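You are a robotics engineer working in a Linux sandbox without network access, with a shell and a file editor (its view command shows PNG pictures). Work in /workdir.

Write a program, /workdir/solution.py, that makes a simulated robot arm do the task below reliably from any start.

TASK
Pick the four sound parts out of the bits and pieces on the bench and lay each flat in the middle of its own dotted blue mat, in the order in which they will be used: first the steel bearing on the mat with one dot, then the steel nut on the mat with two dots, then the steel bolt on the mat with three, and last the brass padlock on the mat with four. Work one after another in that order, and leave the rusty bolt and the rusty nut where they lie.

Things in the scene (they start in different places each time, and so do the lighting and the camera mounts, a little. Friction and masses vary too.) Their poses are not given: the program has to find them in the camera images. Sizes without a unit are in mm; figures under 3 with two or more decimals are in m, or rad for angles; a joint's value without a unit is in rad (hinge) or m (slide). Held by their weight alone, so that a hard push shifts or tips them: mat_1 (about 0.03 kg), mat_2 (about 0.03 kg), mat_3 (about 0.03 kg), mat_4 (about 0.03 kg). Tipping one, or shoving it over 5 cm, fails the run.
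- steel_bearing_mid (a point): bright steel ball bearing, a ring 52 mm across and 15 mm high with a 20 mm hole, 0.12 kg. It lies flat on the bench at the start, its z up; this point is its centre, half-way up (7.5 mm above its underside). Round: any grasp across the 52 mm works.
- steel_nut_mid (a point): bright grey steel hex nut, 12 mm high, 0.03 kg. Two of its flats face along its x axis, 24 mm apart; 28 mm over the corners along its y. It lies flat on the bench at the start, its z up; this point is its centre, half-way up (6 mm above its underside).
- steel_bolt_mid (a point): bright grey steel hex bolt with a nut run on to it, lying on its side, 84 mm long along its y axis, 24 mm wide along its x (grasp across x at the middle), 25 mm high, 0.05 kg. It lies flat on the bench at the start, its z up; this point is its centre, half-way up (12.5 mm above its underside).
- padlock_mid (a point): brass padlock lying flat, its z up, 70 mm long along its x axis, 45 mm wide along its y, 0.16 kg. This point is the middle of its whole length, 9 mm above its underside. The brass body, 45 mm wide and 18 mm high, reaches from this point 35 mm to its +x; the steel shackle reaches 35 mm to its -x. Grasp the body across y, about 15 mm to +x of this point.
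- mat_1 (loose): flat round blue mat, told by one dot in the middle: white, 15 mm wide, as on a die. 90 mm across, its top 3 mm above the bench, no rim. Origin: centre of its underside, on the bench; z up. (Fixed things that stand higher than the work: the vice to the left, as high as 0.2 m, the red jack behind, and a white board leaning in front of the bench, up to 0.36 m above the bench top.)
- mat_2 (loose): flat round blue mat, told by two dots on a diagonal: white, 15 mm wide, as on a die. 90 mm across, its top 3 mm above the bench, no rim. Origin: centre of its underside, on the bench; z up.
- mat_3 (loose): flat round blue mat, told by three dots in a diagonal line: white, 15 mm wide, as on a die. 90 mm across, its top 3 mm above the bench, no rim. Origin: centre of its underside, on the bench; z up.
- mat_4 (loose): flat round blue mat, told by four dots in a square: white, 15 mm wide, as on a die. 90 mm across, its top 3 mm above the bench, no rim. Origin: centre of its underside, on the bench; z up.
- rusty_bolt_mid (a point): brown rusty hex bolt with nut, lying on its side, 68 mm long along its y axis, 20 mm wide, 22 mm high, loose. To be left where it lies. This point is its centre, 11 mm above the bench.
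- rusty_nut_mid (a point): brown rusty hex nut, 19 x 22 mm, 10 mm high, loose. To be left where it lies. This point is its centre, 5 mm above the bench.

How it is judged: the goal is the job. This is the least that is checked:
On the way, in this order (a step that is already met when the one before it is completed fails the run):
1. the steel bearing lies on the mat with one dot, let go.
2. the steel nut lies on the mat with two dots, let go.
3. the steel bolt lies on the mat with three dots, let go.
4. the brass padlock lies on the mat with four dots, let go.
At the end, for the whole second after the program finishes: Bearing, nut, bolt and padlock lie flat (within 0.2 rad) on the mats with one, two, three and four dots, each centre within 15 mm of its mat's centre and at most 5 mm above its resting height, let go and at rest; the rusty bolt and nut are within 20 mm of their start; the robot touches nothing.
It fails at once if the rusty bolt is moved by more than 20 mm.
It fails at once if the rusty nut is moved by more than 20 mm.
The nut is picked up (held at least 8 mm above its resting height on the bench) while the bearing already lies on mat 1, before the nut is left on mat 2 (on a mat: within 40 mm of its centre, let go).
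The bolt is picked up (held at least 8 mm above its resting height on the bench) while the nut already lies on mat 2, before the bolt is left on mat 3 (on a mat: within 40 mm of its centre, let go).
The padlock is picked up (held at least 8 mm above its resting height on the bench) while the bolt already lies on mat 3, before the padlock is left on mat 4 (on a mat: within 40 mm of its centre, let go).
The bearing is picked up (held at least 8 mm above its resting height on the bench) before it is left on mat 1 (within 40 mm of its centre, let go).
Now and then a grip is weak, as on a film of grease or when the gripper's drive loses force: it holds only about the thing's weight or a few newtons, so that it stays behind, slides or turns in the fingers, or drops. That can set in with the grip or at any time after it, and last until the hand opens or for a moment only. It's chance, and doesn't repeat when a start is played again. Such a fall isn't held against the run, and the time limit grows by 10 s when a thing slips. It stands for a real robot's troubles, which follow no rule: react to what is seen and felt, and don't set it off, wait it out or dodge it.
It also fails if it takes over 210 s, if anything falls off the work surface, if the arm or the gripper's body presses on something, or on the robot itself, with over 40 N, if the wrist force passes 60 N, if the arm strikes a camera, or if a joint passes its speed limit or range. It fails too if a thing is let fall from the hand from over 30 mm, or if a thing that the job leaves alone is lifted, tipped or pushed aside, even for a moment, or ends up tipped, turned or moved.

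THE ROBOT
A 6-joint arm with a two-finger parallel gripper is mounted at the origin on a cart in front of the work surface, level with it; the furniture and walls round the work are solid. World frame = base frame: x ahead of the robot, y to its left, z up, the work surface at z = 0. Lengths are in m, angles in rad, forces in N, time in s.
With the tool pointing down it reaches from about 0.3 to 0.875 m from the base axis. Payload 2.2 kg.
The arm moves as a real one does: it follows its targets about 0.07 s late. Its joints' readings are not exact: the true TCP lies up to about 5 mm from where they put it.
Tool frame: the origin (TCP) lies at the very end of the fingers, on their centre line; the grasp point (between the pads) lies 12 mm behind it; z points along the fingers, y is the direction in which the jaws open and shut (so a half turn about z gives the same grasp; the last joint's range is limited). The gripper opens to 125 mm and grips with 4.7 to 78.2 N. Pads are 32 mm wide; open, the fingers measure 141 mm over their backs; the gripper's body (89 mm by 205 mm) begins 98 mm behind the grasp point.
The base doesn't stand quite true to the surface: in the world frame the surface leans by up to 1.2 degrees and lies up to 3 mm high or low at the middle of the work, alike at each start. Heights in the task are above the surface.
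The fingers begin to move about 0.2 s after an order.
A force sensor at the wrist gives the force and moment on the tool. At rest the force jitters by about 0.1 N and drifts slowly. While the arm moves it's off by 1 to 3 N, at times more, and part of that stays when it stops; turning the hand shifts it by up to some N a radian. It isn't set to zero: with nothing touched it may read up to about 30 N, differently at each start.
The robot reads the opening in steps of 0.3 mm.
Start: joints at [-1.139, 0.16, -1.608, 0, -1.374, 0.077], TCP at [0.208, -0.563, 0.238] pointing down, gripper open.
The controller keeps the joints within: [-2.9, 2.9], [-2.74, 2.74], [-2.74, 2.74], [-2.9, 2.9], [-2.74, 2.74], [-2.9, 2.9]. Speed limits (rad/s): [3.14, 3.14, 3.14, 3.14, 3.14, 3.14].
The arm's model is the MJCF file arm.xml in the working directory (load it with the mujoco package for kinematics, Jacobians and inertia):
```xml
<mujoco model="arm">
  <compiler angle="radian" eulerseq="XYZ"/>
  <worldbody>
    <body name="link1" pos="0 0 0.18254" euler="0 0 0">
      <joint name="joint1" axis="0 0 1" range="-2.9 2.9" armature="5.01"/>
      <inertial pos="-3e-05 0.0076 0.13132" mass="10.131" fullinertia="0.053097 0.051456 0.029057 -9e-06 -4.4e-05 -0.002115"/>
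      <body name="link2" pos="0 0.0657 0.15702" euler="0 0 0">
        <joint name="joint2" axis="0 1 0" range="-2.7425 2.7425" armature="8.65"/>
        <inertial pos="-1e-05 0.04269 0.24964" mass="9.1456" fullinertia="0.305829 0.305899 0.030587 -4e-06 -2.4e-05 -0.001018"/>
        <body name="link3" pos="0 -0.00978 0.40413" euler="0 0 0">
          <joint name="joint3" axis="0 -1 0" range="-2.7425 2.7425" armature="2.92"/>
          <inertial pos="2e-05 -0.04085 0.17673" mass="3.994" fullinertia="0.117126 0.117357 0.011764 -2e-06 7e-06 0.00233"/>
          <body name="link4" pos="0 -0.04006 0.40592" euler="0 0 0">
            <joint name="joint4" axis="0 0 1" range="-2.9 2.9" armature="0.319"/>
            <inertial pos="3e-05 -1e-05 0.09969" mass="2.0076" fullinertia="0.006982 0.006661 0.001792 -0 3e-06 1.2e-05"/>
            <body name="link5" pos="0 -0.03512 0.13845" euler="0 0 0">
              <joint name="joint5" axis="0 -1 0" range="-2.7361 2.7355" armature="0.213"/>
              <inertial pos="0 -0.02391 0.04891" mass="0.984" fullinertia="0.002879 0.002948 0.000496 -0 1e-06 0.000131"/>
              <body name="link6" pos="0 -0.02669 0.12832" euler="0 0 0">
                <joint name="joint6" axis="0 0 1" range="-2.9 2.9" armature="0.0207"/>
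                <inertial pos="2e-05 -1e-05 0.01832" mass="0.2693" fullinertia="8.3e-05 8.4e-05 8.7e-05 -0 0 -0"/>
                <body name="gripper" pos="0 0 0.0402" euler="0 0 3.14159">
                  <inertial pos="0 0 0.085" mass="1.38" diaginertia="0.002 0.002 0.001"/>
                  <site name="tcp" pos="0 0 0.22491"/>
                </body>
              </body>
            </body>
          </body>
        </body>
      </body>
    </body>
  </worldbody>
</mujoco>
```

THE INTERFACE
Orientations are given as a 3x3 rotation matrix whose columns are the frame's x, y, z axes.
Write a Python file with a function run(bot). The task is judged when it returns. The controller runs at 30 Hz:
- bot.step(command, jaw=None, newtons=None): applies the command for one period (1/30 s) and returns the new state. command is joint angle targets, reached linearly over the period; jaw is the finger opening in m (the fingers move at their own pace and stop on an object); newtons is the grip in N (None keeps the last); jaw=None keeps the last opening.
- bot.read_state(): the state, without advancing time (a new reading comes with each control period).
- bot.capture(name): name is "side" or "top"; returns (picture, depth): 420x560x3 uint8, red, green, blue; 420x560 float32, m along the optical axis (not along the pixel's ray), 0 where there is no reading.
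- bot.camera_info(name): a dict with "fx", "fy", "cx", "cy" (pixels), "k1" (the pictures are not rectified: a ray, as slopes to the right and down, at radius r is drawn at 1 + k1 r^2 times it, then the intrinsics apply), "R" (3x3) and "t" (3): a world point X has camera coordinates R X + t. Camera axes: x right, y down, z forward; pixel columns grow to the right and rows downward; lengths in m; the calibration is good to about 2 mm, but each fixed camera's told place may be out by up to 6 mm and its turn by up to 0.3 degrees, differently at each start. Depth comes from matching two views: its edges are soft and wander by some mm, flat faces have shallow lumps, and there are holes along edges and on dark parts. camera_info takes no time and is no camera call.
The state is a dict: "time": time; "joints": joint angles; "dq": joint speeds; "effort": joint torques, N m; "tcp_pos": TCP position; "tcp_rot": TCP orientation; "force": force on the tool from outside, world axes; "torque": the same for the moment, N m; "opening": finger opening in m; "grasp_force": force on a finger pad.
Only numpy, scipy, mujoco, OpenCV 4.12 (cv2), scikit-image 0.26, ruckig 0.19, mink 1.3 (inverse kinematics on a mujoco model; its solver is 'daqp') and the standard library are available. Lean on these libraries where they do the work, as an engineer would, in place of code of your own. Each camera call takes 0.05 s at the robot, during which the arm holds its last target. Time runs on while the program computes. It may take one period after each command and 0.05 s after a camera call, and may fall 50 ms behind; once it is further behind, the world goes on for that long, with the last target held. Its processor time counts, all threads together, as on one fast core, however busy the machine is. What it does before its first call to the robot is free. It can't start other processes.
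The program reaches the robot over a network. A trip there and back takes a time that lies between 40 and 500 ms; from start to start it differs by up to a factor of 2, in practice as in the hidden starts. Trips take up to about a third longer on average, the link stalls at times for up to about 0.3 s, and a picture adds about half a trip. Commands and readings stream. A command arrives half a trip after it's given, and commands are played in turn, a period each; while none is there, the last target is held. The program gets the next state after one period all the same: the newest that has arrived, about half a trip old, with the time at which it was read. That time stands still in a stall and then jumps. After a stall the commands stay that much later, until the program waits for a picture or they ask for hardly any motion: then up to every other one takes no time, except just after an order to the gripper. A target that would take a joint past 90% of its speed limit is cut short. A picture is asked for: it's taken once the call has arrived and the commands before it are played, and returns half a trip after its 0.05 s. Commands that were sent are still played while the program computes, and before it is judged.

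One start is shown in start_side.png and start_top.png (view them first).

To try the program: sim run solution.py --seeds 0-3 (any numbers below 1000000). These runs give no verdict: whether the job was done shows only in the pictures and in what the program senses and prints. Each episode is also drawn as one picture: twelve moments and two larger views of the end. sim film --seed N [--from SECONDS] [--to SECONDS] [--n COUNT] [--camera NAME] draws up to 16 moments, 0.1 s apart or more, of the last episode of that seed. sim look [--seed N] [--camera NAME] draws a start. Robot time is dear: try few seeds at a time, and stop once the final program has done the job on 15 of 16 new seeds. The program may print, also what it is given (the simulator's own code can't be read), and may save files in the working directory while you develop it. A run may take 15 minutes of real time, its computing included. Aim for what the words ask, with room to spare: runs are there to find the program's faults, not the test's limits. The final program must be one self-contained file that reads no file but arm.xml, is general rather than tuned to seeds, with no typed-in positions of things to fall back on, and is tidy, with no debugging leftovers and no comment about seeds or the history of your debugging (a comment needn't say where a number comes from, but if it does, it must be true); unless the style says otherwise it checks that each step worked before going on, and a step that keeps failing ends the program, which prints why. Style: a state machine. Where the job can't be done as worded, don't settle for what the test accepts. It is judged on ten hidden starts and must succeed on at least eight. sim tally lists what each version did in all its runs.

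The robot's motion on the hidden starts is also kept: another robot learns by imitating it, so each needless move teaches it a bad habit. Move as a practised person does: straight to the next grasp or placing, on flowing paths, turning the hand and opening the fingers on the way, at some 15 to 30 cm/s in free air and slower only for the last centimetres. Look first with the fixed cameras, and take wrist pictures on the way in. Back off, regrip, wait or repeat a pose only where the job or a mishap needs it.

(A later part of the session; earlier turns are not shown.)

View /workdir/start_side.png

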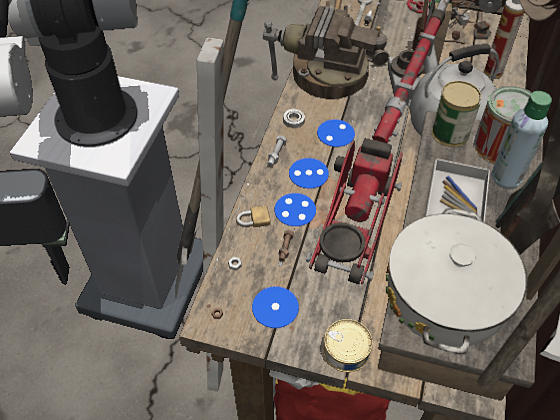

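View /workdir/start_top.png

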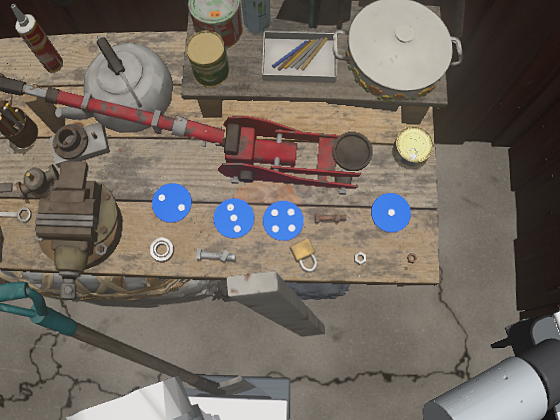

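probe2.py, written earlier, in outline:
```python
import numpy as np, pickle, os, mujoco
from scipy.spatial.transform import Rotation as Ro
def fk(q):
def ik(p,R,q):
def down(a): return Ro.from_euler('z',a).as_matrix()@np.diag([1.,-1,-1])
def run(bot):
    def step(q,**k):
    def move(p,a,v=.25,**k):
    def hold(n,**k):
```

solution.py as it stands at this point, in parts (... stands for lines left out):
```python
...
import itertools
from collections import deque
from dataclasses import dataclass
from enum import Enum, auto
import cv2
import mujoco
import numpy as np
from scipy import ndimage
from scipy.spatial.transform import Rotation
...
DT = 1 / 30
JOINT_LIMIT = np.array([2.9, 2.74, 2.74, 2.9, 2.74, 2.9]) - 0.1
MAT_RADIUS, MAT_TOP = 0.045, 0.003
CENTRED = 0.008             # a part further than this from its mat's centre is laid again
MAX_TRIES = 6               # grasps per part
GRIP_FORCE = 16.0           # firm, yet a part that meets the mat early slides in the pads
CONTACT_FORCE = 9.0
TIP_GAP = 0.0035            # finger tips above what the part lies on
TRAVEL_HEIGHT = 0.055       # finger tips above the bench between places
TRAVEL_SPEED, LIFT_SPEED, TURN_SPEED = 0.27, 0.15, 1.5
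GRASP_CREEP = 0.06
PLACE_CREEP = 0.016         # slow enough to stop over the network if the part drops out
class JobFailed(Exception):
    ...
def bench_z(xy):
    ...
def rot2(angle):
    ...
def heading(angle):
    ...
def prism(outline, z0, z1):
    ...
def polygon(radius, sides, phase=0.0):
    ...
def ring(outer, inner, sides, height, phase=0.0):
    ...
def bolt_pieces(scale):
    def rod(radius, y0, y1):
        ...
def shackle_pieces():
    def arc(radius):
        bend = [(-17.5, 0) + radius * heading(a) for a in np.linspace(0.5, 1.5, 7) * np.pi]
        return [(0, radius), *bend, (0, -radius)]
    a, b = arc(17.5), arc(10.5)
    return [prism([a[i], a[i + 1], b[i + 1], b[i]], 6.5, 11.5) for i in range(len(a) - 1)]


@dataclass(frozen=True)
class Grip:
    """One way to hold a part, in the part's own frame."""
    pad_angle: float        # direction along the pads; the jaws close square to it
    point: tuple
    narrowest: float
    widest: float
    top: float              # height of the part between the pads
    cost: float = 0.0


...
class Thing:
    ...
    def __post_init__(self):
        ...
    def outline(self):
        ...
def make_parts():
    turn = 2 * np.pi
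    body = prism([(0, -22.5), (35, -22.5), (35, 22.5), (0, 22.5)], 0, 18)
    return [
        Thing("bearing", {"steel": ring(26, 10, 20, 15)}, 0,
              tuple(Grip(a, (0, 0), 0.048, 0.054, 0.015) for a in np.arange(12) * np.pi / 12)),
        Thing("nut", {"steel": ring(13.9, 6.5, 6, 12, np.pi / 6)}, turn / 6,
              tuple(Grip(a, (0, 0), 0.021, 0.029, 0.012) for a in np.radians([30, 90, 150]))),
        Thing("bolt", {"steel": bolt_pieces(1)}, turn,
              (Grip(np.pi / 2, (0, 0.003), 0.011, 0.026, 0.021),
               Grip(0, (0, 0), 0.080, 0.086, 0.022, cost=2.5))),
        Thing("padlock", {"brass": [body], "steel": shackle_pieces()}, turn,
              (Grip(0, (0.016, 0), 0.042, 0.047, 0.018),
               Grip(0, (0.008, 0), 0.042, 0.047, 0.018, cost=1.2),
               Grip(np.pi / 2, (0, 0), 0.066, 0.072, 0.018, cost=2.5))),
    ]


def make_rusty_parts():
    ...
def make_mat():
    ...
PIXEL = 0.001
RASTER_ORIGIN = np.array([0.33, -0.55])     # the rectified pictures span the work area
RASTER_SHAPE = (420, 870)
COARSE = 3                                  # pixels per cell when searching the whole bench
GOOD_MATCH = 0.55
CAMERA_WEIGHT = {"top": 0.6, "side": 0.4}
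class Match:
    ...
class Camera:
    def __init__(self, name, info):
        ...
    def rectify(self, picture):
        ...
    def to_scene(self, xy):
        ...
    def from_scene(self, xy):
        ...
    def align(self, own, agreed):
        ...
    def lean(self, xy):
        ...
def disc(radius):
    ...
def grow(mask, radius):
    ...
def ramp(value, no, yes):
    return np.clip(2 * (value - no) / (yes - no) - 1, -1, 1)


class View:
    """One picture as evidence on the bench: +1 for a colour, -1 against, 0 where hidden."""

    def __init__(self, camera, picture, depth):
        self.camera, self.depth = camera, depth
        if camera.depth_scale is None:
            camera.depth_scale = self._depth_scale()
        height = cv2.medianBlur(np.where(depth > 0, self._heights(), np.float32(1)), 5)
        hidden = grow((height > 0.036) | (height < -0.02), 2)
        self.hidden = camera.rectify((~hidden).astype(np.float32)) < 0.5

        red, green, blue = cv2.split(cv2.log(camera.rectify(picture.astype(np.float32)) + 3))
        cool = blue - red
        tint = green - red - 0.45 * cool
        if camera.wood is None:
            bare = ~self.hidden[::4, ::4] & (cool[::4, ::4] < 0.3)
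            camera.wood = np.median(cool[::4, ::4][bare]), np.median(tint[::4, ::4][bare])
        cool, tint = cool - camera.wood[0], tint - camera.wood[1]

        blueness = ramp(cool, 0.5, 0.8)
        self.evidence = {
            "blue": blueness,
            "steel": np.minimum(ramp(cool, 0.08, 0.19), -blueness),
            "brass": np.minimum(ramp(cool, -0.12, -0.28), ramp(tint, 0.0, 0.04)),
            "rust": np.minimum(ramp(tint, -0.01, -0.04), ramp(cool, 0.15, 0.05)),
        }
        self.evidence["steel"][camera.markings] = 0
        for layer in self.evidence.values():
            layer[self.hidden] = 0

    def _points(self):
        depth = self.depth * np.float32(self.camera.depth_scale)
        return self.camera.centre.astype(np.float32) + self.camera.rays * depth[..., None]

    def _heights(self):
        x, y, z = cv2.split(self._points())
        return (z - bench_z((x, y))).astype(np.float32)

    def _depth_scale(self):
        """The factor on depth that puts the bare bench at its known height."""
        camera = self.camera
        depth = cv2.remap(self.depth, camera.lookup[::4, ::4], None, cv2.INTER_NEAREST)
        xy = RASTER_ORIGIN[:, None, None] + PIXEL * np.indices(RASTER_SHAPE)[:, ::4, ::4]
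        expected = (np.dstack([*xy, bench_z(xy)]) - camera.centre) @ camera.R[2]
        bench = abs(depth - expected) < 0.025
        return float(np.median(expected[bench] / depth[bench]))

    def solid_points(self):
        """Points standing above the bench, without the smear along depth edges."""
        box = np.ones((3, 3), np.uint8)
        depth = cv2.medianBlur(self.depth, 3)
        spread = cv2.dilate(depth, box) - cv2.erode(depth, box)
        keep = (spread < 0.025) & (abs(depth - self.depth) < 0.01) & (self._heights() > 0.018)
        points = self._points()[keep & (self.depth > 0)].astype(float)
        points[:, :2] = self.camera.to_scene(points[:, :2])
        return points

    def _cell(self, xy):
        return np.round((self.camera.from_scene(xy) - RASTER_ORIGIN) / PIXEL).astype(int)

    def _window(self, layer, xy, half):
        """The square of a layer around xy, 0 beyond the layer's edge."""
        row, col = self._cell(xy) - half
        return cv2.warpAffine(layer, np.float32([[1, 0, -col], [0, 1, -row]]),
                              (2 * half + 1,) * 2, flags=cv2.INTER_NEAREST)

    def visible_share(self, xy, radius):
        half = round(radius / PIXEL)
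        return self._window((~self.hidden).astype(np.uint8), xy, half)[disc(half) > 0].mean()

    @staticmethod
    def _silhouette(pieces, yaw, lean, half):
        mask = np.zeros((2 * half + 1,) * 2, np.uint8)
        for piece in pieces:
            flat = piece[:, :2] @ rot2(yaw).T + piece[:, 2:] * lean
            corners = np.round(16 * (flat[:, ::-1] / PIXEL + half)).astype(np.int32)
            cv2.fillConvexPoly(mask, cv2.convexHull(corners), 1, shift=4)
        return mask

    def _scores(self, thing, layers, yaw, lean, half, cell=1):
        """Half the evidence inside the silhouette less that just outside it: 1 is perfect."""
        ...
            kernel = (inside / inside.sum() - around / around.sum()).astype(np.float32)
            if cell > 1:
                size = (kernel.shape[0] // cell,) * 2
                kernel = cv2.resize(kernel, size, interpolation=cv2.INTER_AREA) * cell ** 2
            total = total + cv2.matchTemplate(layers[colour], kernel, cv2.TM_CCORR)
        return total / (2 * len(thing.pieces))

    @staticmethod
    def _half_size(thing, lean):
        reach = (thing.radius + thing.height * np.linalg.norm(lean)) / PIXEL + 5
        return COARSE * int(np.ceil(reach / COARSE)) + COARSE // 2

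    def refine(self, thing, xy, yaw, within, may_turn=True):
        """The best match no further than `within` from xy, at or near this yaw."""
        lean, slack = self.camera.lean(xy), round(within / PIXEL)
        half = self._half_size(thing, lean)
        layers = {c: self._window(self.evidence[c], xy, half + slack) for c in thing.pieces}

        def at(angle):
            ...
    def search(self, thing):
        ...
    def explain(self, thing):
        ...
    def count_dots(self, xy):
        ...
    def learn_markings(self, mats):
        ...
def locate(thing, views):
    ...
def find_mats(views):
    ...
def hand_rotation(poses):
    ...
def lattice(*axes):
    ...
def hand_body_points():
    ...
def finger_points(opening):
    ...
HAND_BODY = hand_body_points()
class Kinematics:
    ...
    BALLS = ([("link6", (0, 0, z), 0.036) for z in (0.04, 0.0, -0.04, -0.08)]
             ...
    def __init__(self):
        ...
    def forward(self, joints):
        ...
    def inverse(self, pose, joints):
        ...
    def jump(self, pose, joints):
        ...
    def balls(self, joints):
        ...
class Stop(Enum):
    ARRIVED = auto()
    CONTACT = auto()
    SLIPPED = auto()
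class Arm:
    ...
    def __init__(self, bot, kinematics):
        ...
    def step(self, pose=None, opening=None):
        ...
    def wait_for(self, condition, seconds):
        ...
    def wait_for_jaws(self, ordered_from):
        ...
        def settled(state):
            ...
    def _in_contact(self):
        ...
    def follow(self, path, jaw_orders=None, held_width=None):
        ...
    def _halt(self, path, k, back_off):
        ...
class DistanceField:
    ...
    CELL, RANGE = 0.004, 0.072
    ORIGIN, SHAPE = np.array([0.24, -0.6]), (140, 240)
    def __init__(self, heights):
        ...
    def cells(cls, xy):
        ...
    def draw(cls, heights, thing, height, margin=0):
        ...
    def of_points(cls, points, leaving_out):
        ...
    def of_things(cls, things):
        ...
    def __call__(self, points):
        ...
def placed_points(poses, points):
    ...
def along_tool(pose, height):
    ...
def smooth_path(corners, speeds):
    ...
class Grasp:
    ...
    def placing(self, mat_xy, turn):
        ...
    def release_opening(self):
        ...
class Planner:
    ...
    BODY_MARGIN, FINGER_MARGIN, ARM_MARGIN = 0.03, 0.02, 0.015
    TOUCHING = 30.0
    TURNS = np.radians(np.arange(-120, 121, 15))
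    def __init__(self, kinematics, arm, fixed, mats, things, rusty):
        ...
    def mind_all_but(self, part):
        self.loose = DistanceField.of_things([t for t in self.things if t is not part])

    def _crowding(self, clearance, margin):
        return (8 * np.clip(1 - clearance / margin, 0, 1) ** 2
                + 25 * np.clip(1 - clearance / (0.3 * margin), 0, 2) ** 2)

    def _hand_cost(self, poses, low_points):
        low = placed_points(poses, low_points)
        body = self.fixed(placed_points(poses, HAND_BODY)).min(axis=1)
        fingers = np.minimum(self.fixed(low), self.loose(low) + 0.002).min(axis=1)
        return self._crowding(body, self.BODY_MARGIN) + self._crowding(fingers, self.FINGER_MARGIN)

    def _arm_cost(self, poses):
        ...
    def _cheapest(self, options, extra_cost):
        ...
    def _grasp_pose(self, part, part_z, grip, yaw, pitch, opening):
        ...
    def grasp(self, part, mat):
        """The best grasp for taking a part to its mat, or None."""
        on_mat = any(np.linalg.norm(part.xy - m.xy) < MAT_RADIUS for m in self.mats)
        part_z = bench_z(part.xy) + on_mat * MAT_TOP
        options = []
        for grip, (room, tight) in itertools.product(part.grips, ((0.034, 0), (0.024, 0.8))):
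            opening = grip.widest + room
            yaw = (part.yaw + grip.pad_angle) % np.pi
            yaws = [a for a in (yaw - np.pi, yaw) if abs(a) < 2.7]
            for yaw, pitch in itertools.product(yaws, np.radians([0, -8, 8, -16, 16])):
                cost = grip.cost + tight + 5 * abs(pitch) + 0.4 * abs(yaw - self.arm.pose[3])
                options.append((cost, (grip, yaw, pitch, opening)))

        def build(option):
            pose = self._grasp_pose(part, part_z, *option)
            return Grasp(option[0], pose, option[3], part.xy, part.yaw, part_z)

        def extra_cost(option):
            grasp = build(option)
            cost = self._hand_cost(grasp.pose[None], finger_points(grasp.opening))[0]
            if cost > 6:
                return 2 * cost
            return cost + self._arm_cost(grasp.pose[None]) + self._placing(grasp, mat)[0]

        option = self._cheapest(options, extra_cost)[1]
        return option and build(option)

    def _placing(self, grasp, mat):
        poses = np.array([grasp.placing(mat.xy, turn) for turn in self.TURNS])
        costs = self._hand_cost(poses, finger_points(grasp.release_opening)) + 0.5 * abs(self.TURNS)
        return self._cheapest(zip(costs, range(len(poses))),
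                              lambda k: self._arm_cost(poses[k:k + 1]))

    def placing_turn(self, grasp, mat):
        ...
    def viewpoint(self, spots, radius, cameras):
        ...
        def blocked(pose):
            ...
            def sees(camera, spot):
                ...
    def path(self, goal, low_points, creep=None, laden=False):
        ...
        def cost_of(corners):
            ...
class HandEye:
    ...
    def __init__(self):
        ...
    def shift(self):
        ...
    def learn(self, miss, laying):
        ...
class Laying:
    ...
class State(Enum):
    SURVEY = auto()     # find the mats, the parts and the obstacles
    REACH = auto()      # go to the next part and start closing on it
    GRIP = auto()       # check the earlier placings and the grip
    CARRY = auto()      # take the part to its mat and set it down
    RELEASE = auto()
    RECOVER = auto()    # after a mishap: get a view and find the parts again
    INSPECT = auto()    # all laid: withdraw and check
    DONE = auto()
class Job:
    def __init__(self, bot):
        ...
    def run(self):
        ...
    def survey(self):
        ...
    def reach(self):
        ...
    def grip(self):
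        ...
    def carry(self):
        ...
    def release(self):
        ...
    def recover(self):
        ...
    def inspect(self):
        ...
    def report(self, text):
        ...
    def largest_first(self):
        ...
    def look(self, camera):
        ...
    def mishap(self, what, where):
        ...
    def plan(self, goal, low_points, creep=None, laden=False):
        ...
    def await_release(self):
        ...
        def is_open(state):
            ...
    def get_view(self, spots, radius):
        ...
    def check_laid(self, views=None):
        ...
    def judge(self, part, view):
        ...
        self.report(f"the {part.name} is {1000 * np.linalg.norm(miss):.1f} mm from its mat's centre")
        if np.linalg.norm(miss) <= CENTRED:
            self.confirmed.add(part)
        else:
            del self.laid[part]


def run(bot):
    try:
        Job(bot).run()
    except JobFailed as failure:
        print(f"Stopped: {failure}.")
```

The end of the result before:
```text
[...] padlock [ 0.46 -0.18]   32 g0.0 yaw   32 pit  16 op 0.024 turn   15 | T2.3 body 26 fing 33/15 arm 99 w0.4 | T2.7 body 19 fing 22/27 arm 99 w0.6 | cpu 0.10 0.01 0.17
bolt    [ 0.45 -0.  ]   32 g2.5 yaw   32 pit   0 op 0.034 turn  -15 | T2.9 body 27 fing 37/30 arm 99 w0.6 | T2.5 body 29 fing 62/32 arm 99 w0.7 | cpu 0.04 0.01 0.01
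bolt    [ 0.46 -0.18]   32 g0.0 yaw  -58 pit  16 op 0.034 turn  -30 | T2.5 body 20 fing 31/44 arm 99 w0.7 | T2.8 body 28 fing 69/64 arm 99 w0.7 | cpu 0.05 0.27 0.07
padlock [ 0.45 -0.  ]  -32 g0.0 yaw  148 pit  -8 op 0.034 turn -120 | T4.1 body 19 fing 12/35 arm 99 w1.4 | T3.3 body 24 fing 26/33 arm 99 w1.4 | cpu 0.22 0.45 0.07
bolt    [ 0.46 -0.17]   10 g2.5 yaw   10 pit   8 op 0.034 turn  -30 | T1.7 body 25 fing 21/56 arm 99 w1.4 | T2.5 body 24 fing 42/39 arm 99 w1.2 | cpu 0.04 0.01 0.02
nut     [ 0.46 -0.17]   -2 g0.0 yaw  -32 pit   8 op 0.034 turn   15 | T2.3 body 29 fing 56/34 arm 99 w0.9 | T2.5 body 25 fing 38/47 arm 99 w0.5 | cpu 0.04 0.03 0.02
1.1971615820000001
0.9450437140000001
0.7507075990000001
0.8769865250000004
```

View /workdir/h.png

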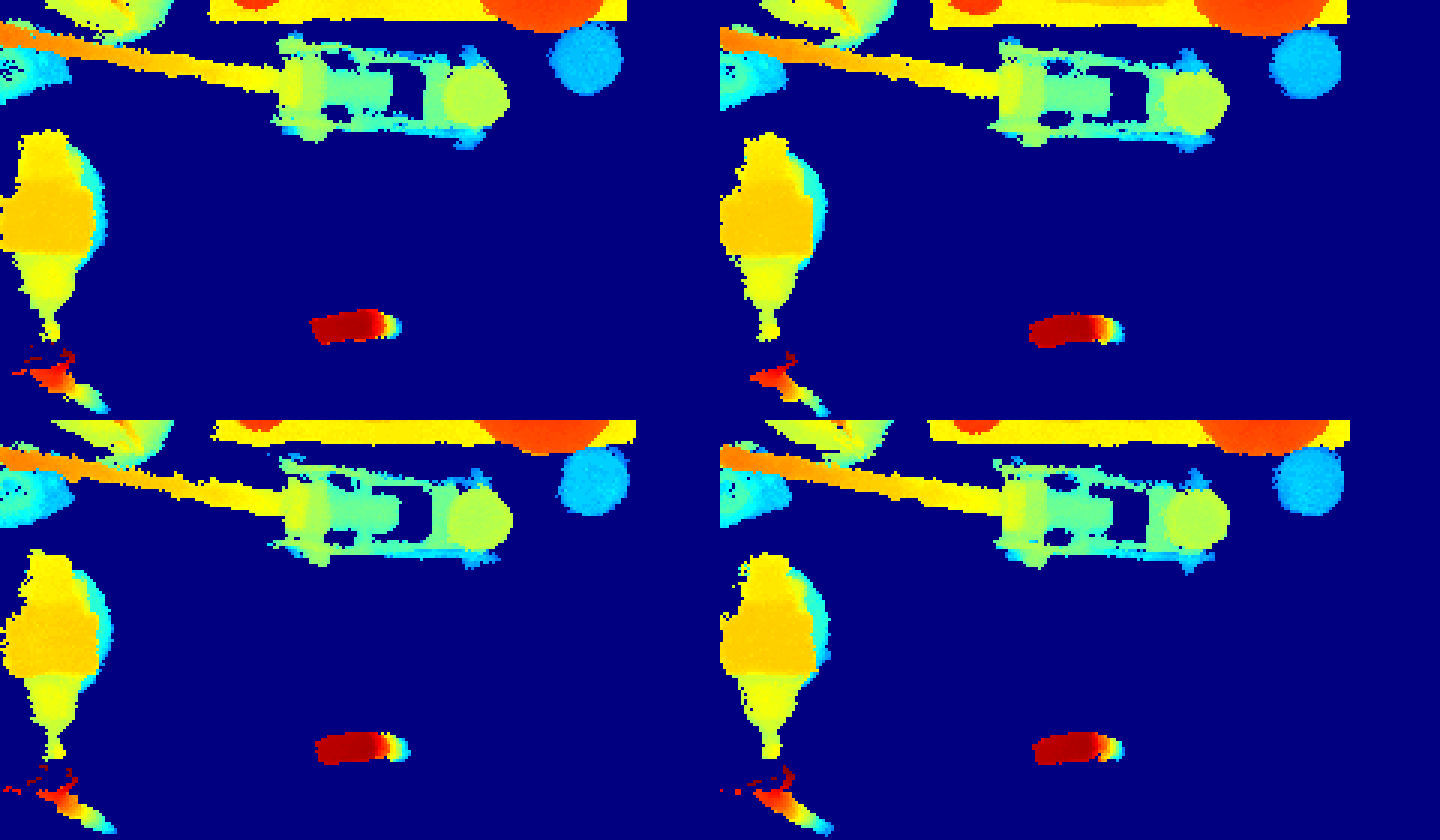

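```bash
cd /workdir; cat > ed.py <<'E'
s=open('solution.py').read()
def rep(a,b):
    global s
    assert s.count(a)==1,(s.count(a),a)
    s=s.replace(a,b)
def save(): open('solution.py','w').write(s)
E
python - <<'E'
from ed import *
rep('margin=3','margin=2')
rep('''    cost: float = 0.0
''','''    cost: float = 0.0
    skew: float = 0.0       # the hand comes in turned by this, and the jaws square the part up
''')
rep('''              (Grip(0, (0.016, 0), 0.042, 0.047, 0.018),
               Grip(0, (0.008, 0), 0.042, 0.047, 0.018, cost=1.2),
''','''              (*(Grip(0, (x, 0), 0.042, 0.047, 0.018, 150 * (0.016 - x) + 6 * abs(skew), skew)
                 for x in (0.016, 0.008) for skew in (0, -0.25, 0.25)),
''')
rep("yaw = (part.yaw + grip.pad_angle) % np.pi","yaw = (part.yaw + grip.pad_angle + grip.skew) % np.pi")
rep('''                cost = grip.cost + tight + 5 * abs(pitch) + 0.4 * abs(yaw - self.arm.pose[3])
''','''                cost = (grip.cost + tight + 8 * abs(pitch) + 0.4 * abs(yaw - self.arm.pose[3])
                        + self._crosswise(yaw))
''')
rep('''            pose = self._grasp_pose(part, part_z, *option)
            return Grasp(option[0], pose, option[3], part.xy, part.yaw, part_z)
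''','''            grip, _, _, opening = option
            pose = self._grasp_pose(part, part_z, *option)
            yaw = part.yaw + grip.skew
            xy = part.xy + (rot2(part.yaw) - rot2(yaw)) @ grip.point
            return Grasp(grip, pose, opening, xy, yaw, part_z)
''')
rep('''        costs = self._hand_cost(poses, finger_points(grasp.release_opening)) + 0.5 * abs(self.TURNS)
''','''        costs = (self._hand_cost(poses, finger_points(grasp.release_opening))
                 + 0.5 * abs(self.TURNS) + self._crosswise(poses[:, 3]))
''')
rep('''    def _hand_cost(self''','''    @staticmethod
    def _crosswise(yaw):
        """The hand passes along the bench most easily with its long side along it."""
        return 0.7 * np.sin(yaw) ** 2

    def _hand_cost(self''')
save()
E
for i in 0 1 2 3; do OMP_NUM_THREADS=1 python plan_t.py $i > pl$i.txt 2>&1 & done; wait;  grep -h -e NO -e Error pl?.txt;  grep -hE 'body ( .|1[0-6])|fing +[0-9]/|/ [0-9] arm|arm [ -2]|cpu.* (0\.[5-9]|1\.)' pl?.txt
cat > mkdev.py <<'E'
import sys
extra=open(sys.argv[1]).read() if len(sys.argv)>1 else ''
open('dev.py','w').write(open('solution.py').read()+'''
import pickle, os, time
_run=run
class Spy:
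    def __init__(s,bot): s.b=bot; s.log=[]; s.caps=[]
    def step(s,q,jaw=None,newtons=None):
        st=s.b.step(q,jaw=jaw,newtons=newtons); s.log.append((np.array(q),jaw,st)); return st
    def read_state(s): return s.b.read_state()
    def camera_info(s,n): return s.b.camera_info(n)
    def capture(s,n):
        c=s.b.capture(n); s.caps.append((n,len(s.log),c)); return c
_g=Job.carry
def carry(self):
    g=self.grasp
    print(f"   {self.arm.state['time']:.1f} {self.part.name} at {self.part.xy.round(3)} yaw {np.degrees(self.part.yaw):.0f} hand {np.degrees(g.pose[3:]).round()} c{g.grip.cost:.1f} width {self.arm.state['opening']:.4f} F {self.arm.state['grasp_force']:.1f} shift {(self.hand_eye.shift*1e3).round(1)}")
    return _g(self)
Job.carry=carry
_r=View.refine
_j=Job.judge
def judge(self,part,view):
    mat=self.mat_of[part]; vs=view.visible_share(mat.xy, part.radius + 0.008); _j(self,part,view)
    print(f"      judge {part.name} {view.camera.name} vis {vs:.2f} miss {((part.xy-mat.xy)*1e3).round(1)}")
Job.judge=judge
'''+extra+'''
def run(bot):
    s=Spy(bot)
    try: _run(s)
    finally:
        f=f'logs/{int(time.time())%100000}_{os.getpid()}.pkl'
        pickle.dump({'log':s.log,'caps':s.caps,'info':{n:bot.camera_info(n) for n in('top','side')}},open(f,'wb')); print(f)
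''')
E
mkdir -p logs; python mkdev.py; sim run dev.py --seeds 0-1
```

```text
bearing [0.45 0.14]  -17 g0.0 yaw  -92 pit   0 op 0.034 turn   45 | T4.1 body 16 fing 34/53 arm 99 w0.7 | T2.4 body 24 fing 63/72 arm 99 w1.7 | cpu 0.24 0.29 0.02
padlock [ 0.46 -0.  ]   32 g2.7 yaw   17 pit   0 op 0.034 turn  -15 | T1.5 body 38 fing 58/ 3 arm 99 w0.4 | T2.5 body 19 fing 35/24 arm 99 w0.5 | cpu 0.26 0.02 0.03
padlock [ 0.56 -0.23]   32 g2.7 yaw   17 pit -16 op 0.024 turn    0 | T2.5 body 25 fing  4/26 arm 99 w0.9 | T2.5 body 38 fing 35/71 arm 99 w0.5 | cpu 0.08 0.02 0.01
bearing [ 0.45 -0.29]   32 g0.0 yaw   17 pit   0 op 0.034 turn    0 | T2.5 body 34 fing 72/49 arm 99 w0.6 | T3.5 body 17 fing 31/32 arm 99 w0.5 | cpu 0.06 0.02 0.56
bolt    [0.46 0.01]   32 g0.0 yaw  -58 pit   0 op 0.034 turn   60 | T1.7 body 16 fing 59/46 arm 99 w1.6 | T2.7 body 16 fing 32/20 arm 99 w1.9 | cpu 0.15 0.02 0.06
bolt    [ 0.55 -0.23]  -32 g2.5 yaw  -32 pit   0 op 0.024 turn   15 | T1.9 body 30 fing 12/ 4 arm 99 w1.8 | T2.7 body 31 fing 25/32 arm 99 w0.5 | cpu 0.11 0.03 0.05
padlock [ 0.55 -0.25]   32 g2.7 yaw   17 pit  -8 op 0.034 turn    0 | T2.1 body 27 fing  5/26 arm 99 w1.4 | T2.4 body 28 fing 25/72 arm 99 w0.5 | cpu 0.20 0.02 0.03
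seed 0: ran (32.37 s, 0.58 s of it while the program computed)
  peaks (forces smoothed over 0.04 s; joint_speed as a share of its limit): {'wrist_N': 4.75, 'joint_speed': 0.58}
  printed:
       4.8 bearing at [ 0.469 -0.303] yaw 0 hand [-15.   0.] c0.0 width 0.0513 F 16.0 shift [0. 0.]
       7.7 s  laid the bearing
          judge bearing top vis 0.46 miss [0. 0.]
      10.2 s  the bearing is 3.8 mm from its mat's centre
          judge bearing side vis 1.00 miss [0.4 3.8]
       11.4 nut at [ 0.473 -0.194] yaw 23 hand [-7.  0.] c0.0 width 0.0236 F 16.0 shift [-0.8 -2.9]
      14.2 s  laid the nut
      17.5 s  the nut is 2.8 mm from its mat's centre
          judge nut top vis 1.00 miss [ 2. -2.]
       18.4 bolt at [ 0.547 -0.241] yaw 326 hand [-34.   0.] c2.5 width 0.0835 F 16.0 shift [-2.  -2.1]
      21.0 s  laid the bolt
          judge bolt top vis 0.39 miss [0. 0.]
      23.4 s  the bolt is 5.8 mm from its mat's centre
          judge bolt side vis 1.00 miss [-5. -3.]
       24.8 padlock at [ 0.449 -0.423] yaw 338 hand [-22.   0.] c0.0 width 0.0448 F 16.0 shift [-1.  -0.5]
      28.0 s  laid the padlock
          judge padlock top vis 0.83 miss [0. 0.]
      29.6 s  the padlock is 0.8 mm from its mat's centre
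          judge padlock side vis 1.00 miss [0.1 0.8]
      29.6 s  all four parts lie on their mats
    logs/26572_1666.pkl
seed 1: ran (36.95 s, 1.11 s of it while the program computed)
  peaks (forces smoothed over 0.04 s; joint_speed as a share of its limit): {'wrist_N': 13.77, 'joint_speed': 0.44}
  printed:
       5.7 bearing at [0.455 0.003] yaw 0 hand [15.  0.] c0.0 width 0.0510 F 16.0 shift [0. 0.]
       6.6 s  the bearing slipped out
       10.1 bearing at [0.454 0.004] yaw 0 hand [15.  0.] c0.0 width 0.0510 F 16.0 shift [0. 0.]
      12.6 s  laid the bearing
          judge bearing top vis 0.00 miss [0. 0.]
      14.8 s  the bearing is 4.2 mm from its mat's centre
          judge bearing side vis 1.00 miss [-1.8  3.8]
       15.7 nut at [ 0.46  -0.183] yaw 29 hand [-1.  0.] c0.0 width 0.0236 F 16.0 shift [ 0.1 -3.2]
      18.3 s  laid the nut
          judge nut top vis 0.13 miss [0. 0.]
      21.2 s  the nut is 2.3 mm from its mat's centre
          judge nut side vis 1.00 miss [-2.1 -0.9]
       22.2 bolt at [ 0.459 -0.419] yaw 2 hand [-88.   0.] c0.0 width 0.0233 F 16.0 shift [ 0.2 -2.8]
      26.0 s  laid the bolt
          judge bolt top vis 0.77 miss [0. 0.]
          judge bolt side vis 0.08 miss [0. 0.]
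       29.6 padlock at [ 0.544 -0.25 ] yaw -4 hand [-4.  0.] c0.0 width 0.0451 F 15.8 shift [ 0.2 -2.8]
      33.0 s  laid the padlock
      34.5 s  the bolt is 1.4 mm from its mat's centre
          judge bolt top vis 0.97 miss [ 1. -1.]
          judge padlock top vis 0.04 miss [0. 0.]
      34.5 s  the padlock is 3.7 mm from its mat's centre
          judge padlock side vis 0.92 miss [1.9 3.2]
      34.5 s  all four parts lie on their mats
    logs/26625_1665.pkl
seed 0 drawn, picture: /workdir/pics/film_17_0.png
seed 1 drawn, picture: /workdir/pics/film_17_1.png
2 run
```

View /workdir/pics/film_17_0.png

```bash
cd /workdir; cat > plot.py <<'E'
import pickle,sys,numpy as np,cv2
ims=[]
for f in sys.argv[1:]:
    L=pickle.load(open(f,'rb'))['log']; S=[l[2] for l in L]; t=np.array([s['time'] for s in S]); _,i=np.unique(t,return_index=True); S=[S[k] for k in i]; t=t[i]
    P=np.array([s['tcp_pos'] for s in S]); F=np.array([s['force'] for s in S]); F-=F[0]
    v=np.linalg.norm(P[2:]-P[:-2],axis=1)/(t[2:]-t[:-2]); v=np.r_[0,v,0]
    im=np.full((480,1800,3),255,np.uint8); k=1780/t[-1]
    def pl(y,y0,sc,c): cv2.polylines(im,[np.c_[t*k,y0-np.array(y)*sc].astype(np.int32)],False,c); cv2.line(im,(0,y0),(1800,y0),(200,200,200))
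    for s in range(int(t[-1])+1): cv2.line(im,(int(s*k),0),(int(s*k),480),(235,235,235)); cv2.putText(im,str(s),(int(s*k),478),0,.35,(0,0,0))
    pl(v,130,400,(0,0,0)); pl(P[:,2],260,1500,(255,0,0)); pl([s['opening'] for s in S],260,1000,(0,150,0)); pl([s['grasp_force'] for s in S],330,3,(200,0,200))
    for a,c in enumerate([(0,0,255),(0,180,0),(255,0,0)]): pl(F[:,a],410,5,c)
    ims.append(im)
cv2.imwrite('h.png',np.vstack(ims))
E
python plot.py logs/*
```

View /workdir/h.png

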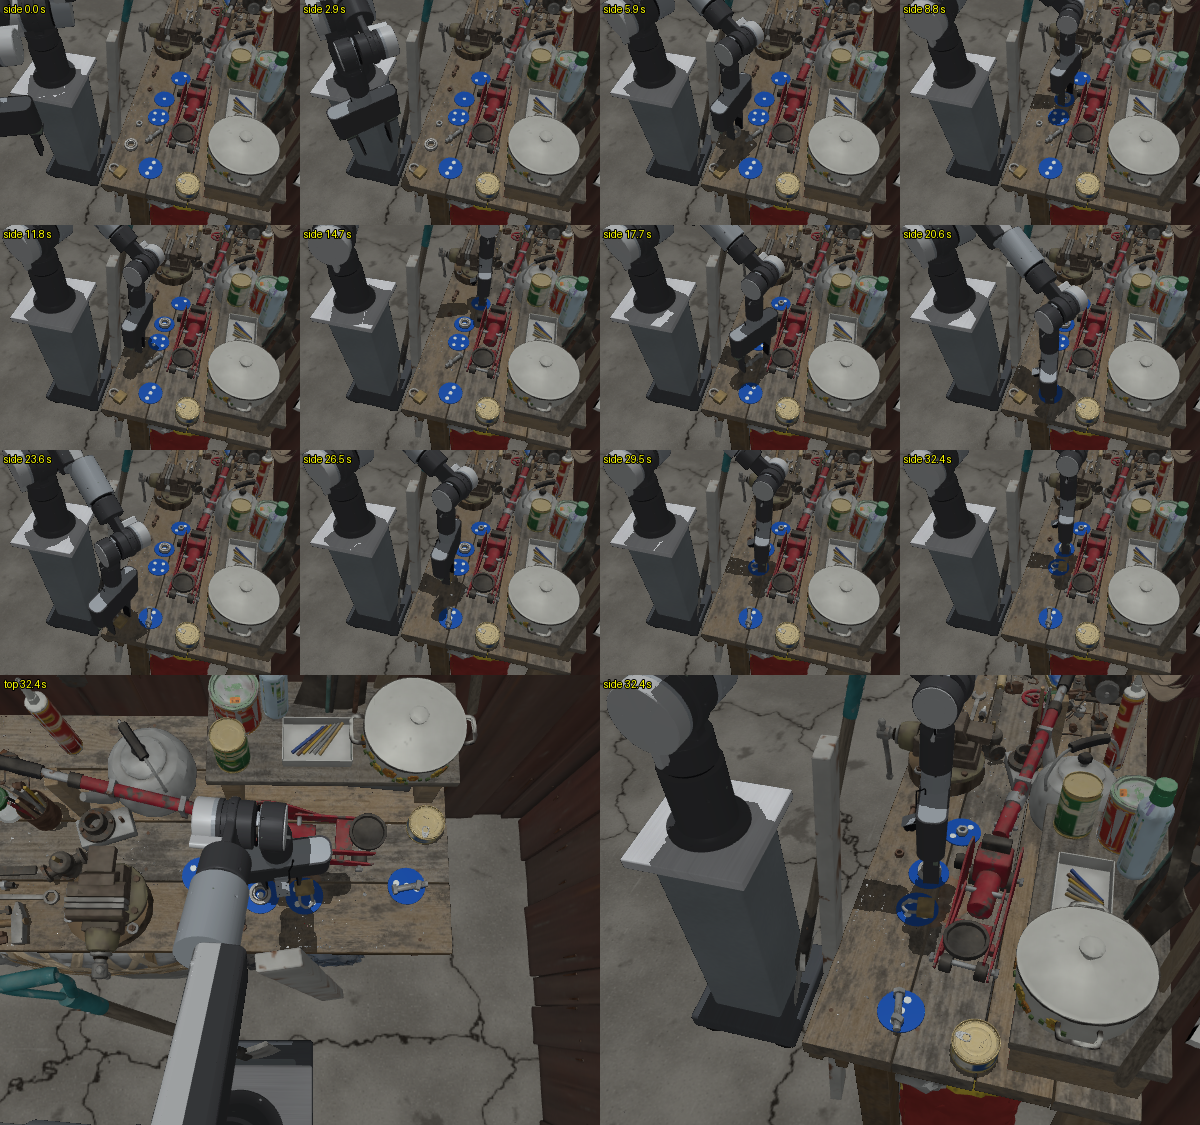

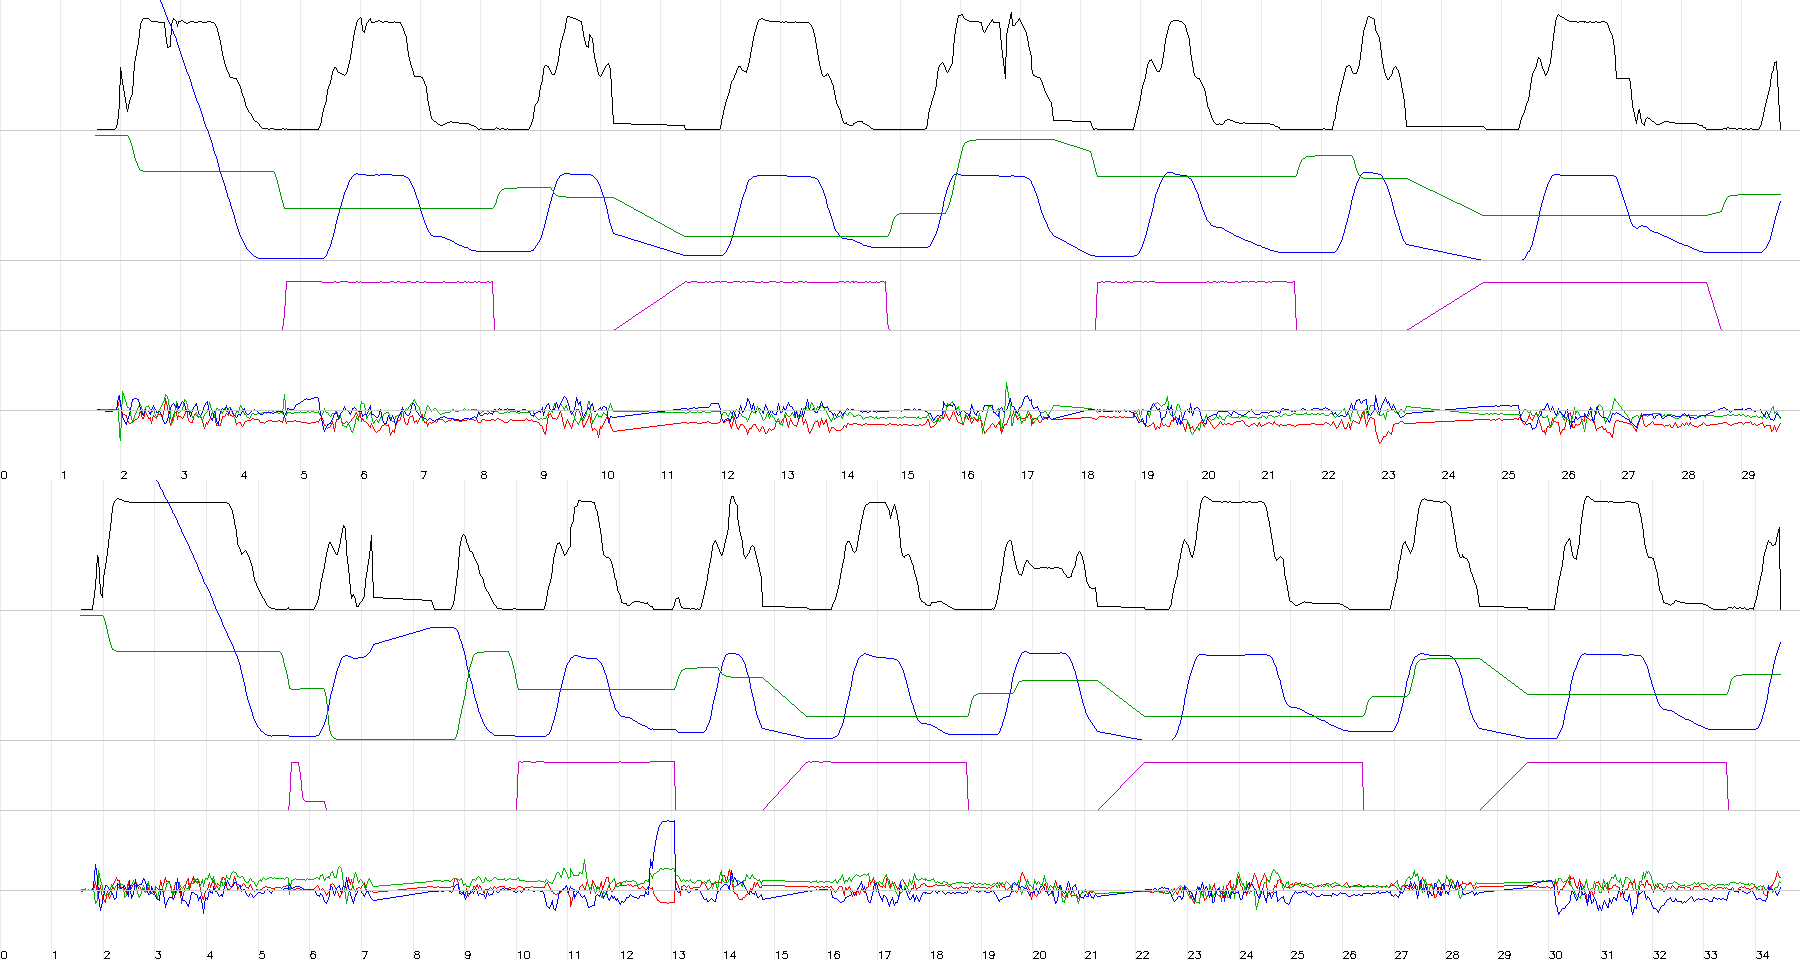

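```bash
cd /workdir; python - <<'E'
import pickle,glob,numpy as np
from probe2 import fk
L=pickle.load(open(sorted(glob.glob('logs/*'))[1],'rb'))['log']
for q,j,s in L[:22]: print(round(s['time'],2),(fk(q)[0]*1e3).round(1),(s['tcp_pos']*1e3).round(1))
for q,j,s in L:
    if 9.5<s['time']<10.5 or 12.2<s['time']<13.1: print(round(s['time'],2),(fk(q)[0]*1e3).round(1),(s['tcp_pos']*1e3).round(1),s['force'].round(1),round(s['opening'],4),round(s['grasp_force'],1))
E
```

```text
1.55 [ 207.  -556.9  229.3] [ 206.9 -556.9  229.2]
1.58 [ 207.2 -556.7  229.3] [ 206.8 -556.8  229.1]
1.62 [ 207.9 -556.2  229.1] [ 206.9 -556.8  229.1]
1.65 [ 209.1 -555.2  228.8] [ 206.9 -556.8  229.1]
1.68 [ 211.1 -553.6  228.3] [ 206.9 -556.8  229.2]
1.72 [ 214.1 -551.3  227.6] [ 206.9 -556.8  229.1]
1.74 [ 218.  -548.1  226.6] [ 206.9 -556.8  229.2]
1.78 [ 222.9 -544.2  225.4] [ 206.9 -556.8  229.1]
1.82 [ 228.6 -539.7  224. ] [ 206.9 -556.9  229.1]
1.85 [ 234.8 -534.6  222.4] [ 207.  -557.9  228.3]
1.88 [ 241.4 -529.2  220.7] [ 206.2 -556.2  225.4]
1.92 [ 248.2 -523.6  219. ] [ 205.1 -551.5  222.1]
1.95 [ 254.9 -517.9  217.2] [ 205.  -549.6  220. ]
1.98 [ 261.6 -512.2  215.4] [ 205.5 -549.5  220.1]
2.01 [ 268.3 -506.4  213.6] [ 206.5 -550.   221.2]
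2.04 [ 274.9 -500.6  211.8] [ 209.1 -550.4  222.9]
2.08 [ 281.5 -494.7  210. ] [ 214.1 -549.2  224.2]
2.12 [ 288.  -488.8  208.1] [ 218.9 -546.2  224.2]
2.15 [ 294.5 -482.8  206.3] [ 224.5 -542.1  223.4]
2.18 [ 300.9 -476.8  204.4] [ 230.7 -537.   222.1]
2.22 [ 307.2 -470.7  202.5] [ 237.5 -531.5  220.5]
2.25 [ 313.5 -464.6  200.6] [ 244.3 -525.7  218.7]
9.51 [453.8   4.4   2.5] [454.    3.9   4.8] [ 1.8 -7.6 -5.3] 0.0881 0.0
9.53 [453.8   4.4   2.5] [454.    3.9   4.1] [ 1.5 -7.3 -5.2] 0.0881 0.0
9.57 [453.8   4.4   2.5] [453.9   3.8   3.3] [ 2.  -6.9 -4.5] 0.0881 0.0
9.62 [453.8   4.4   2.5] [454.    3.9   2.9] [ 1.7 -7.3 -4.7] 0.0881 0.0
9.64 [453.8   4.4   2.5] [454.    3.9   2.7] [ 1.8 -7.4 -4.8] 0.0881 0.0
9.67 [453.8   4.4   2.5] [454.1   4.    2.7] [ 2.  -7.3 -4.7] 0.0881 0.0
9.7 [453.8   4.4   2.5] [454.2   4.    2.8] [ 2.  -7.3 -4.3] 0.0881 0.0
9.74 [453.8   4.4   2.5] [454.3   4.    2.8] [ 2.1 -7.3 -4. ] 0.0881 0.0
9.77 [453.8   4.4   2.5] [454.3   4.    2.8] [ 2.1 -7.3 -4.2] 0.0881 0.0
9.8 [453.8   4.4   2.5] [454.3   4.    2.8] [ 1.6 -7.5 -4. ] 0.0881 0.0
9.84 [453.8   4.4   2.5] [454.2   4.    2.7] [ 1.6 -7.4 -4.3] 0.0881 0.0
9.88 [453.8   4.4   2.5] [454.2   4.1   2.8] [ 1.8 -7.3 -4.3] 0.086 0.0
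9.91 [453.8   4.4   2.5] [454.2   4.2   2.8] [ 1.7 -7.3 -4.5] 0.0804 0.0
9.94 [453.8   4.4   2.5] [454.1   4.2   2.7] [ 1.6 -7.3 -4.7] 0.0731 0.0
9.97 [453.8   4.4   2.5] [454.    4.2   2.6] [ 1.5 -7.3 -4.9] 0.0648 0.0
10.0 [453.8   4.4   2.5] [453.9   4.3   2.6] [ 1.7 -7.3 -4.8] 0.058 0.0
10.04 [453.8   4.4   2.5] [453.9   4.3   2.6] [ 2.  -6.9 -4.4] 0.051 16.0
10.07 [453.8   4.4   2.5] [453.9   4.3   2.6] [ 2.  -7.5 -4.4] 0.051 16.0
10.1 [453.8   4.4   2.5] [453.9   4.4   2.6] [ 1.9 -7.5 -4.9] 0.051 16.0
10.13 [453.8   4.4   2.5] [453.9   4.3   2.6] [ 1.7 -7.7 -4.3] 0.051 16.0
10.18 [453.8   4.4   2.7] [453.9   4.4   2.6] [ 1.8 -7.7 -4.4] 0.051 16.0
10.21 [453.8   4.4   3.1] [453.9   4.3   2.6] [ 1.8 -7.7 -4.4] 0.051 16.0
10.24 [453.8   4.4   4. ] [453.9   4.4   2.6] [ 1.9 -7.8 -4.3] 0.051 16.0
10.26 [453.8   4.4   5.5] [454.    4.4   2.6] [ 1.9 -7.7 -4.5] 0.051 16.0
10.29 [453.8   4.4   7.6] [453.9   4.4   2.6] [ 2.  -7.8 -4.5] 0.051 16.0
10.34 [453.8   4.4  10.5] [453.9   4.4   2.6] [ 1.9 -7.7 -4.6] 0.051 16.0
10.38 [453.8   4.4  14. ] [453.9   4.4   2.6] [ 1.8 -7.7 -4.5] 0.051 16.0
10.38 [453.8   4.4  18.1] [453.9   4.4   2.6] [ 1.9 -7.9 -4.5] 0.051 16.0
10.45 [453.8   4.4  22.7] [453.9   4.4   2.6] [ 1.9 -7.6 -4.4] 0.051 16.0
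10.47 [453.8   4.4  27.5] [453.9   4.4   2.6] [ 1.8 -7.8 -4.6] 0.051 16.0
12.22 [ 551.8 -144.4    7.3] [ 552.7 -144.5   14.3] [ 2.6 -7.7 -5.3] 0.051 16.0
12.25 [ 551.8 -144.4    6.8] [ 552.7 -144.5   13.8] [ 2.1 -7.5 -5.7] 0.051 16.0
12.31 [ 551.8 -144.4    6.4] [ 552.4 -144.3   12.6] [ 2.2 -7.8 -5.8] 0.051 16.0
12.34 [ 551.8 -144.4    6. ] [ 552.2 -144.3   11.9] [ 2.4 -8.3 -6. ] 0.051 16.0
12.38 [ 551.8 -144.4    5.6] [ 552.1 -144.3   11.2] [ 1.7 -8.3 -6.1] 0.051 16.0
12.41 [ 551.8 -144.4    5.4] [ 552.  -144.3   10.5] [ 1.6 -8.2 -5.4] 0.051 16.0
12.44 [ 551.8 -144.4    5.2] [ 552.  -144.3    9.9] [ 2.  -8.3 -5.5] 0.051 16.0
12.47 [ 551.8 -144.4    5.1] [ 552.  -144.3    9.3] [ 1.6 -7.9 -5.6] 0.051 16.0
12.51 [ 551.8 -144.4    5. ] [ 552.  -144.3    8.8] [ 1.5 -7.6 -4.7] 0.051 16.0
12.54 [ 551.8 -144.4    5. ] [ 551.9 -144.3    8.2] [ 1.6 -7.7 -5.3] 0.051 16.0
12.57 [ 551.8 -144.4    5. ] [ 551.9 -144.3    7.8] [ 2.1 -7.7 -5.2] 0.051 16.0
12.6 [ 551.8 -144.4    5. ] [ 551.9 -144.3    7.3] [ 1.6 -6.2  1.8] 0.051 16.0
12.64 [ 551.8 -144.4    5. ] [ 552.4 -144.4    7.4] [ 1.9 -7.1  0. ] 0.051 16.0
12.66 [ 551.8 -144.4    5. ] [ 552.4 -144.5    7.3] [ 0.6 -6.3  2.7] 0.051 16.0
12.71 [ 551.8 -144.4    5. ] [ 552.4 -144.5    7.2] [-0.2 -5.9  6.2] 0.051 16.0
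12.73 [ 551.8 -144.4    5. ] [ 552.5 -144.5    7.3] [-0.6 -5.8  7.1] 0.051 16.0
12.77 [ 551.8 -144.4    5. ] [ 552.4 -144.5    7.2] [-1.  -5.5  8.5] 0.051 16.0
12.79 [ 551.8 -144.4    5. ] [ 552.4 -144.5    7.2] [-1.1 -5.2  8.8] 0.051 16.0
12.83 [ 551.8 -144.4    5. ] [ 552.5 -144.5    7.2] [-1.2 -5.3  9.4] 0.051 16.0
12.88 [ 551.8 -144.4    5. ] [ 552.5 -144.5    7.2] [-1.1 -5.1  9.4] 0.051 16.0
12.9 [ 551.8 -144.4    5. ] [ 552.4 -144.5    7.2] [-1.1 -5.1  9.4] 0.051 16.0
12.93 [ 551.8 -144.4    5. ] [ 552.4 -144.5    7.2] [-1.2 -5.2  9.5] 0.051 16.0
12.97 [ 551.8 -144.4    5. ] [ 552.4 -144.5    7.2] [-1.  -5.3  9.4] 0.051 16.0
13.0 [ 551.8 -144.4    5. ] [ 552.5 -144.5    7.2] [-1.1 -5.3  9.4] 0.051 16.0
13.03 [ 551.8 -144.4    5. ] [ 552.5 -144.5    7.2] [-1.1 -5.2  9.4] 0.051 16.0
13.07 [ 551.8 -144.4    5. ] [ 552.5 -144.5    7.2] [-1.1 -5.3  9.5] 0.051 16.0
13.09 [ 551.8 -144.4    5. ] [ 553.2 -144.6    6.8] [ 3.5 -6.3 -3.6] 0.0528 0.0
```

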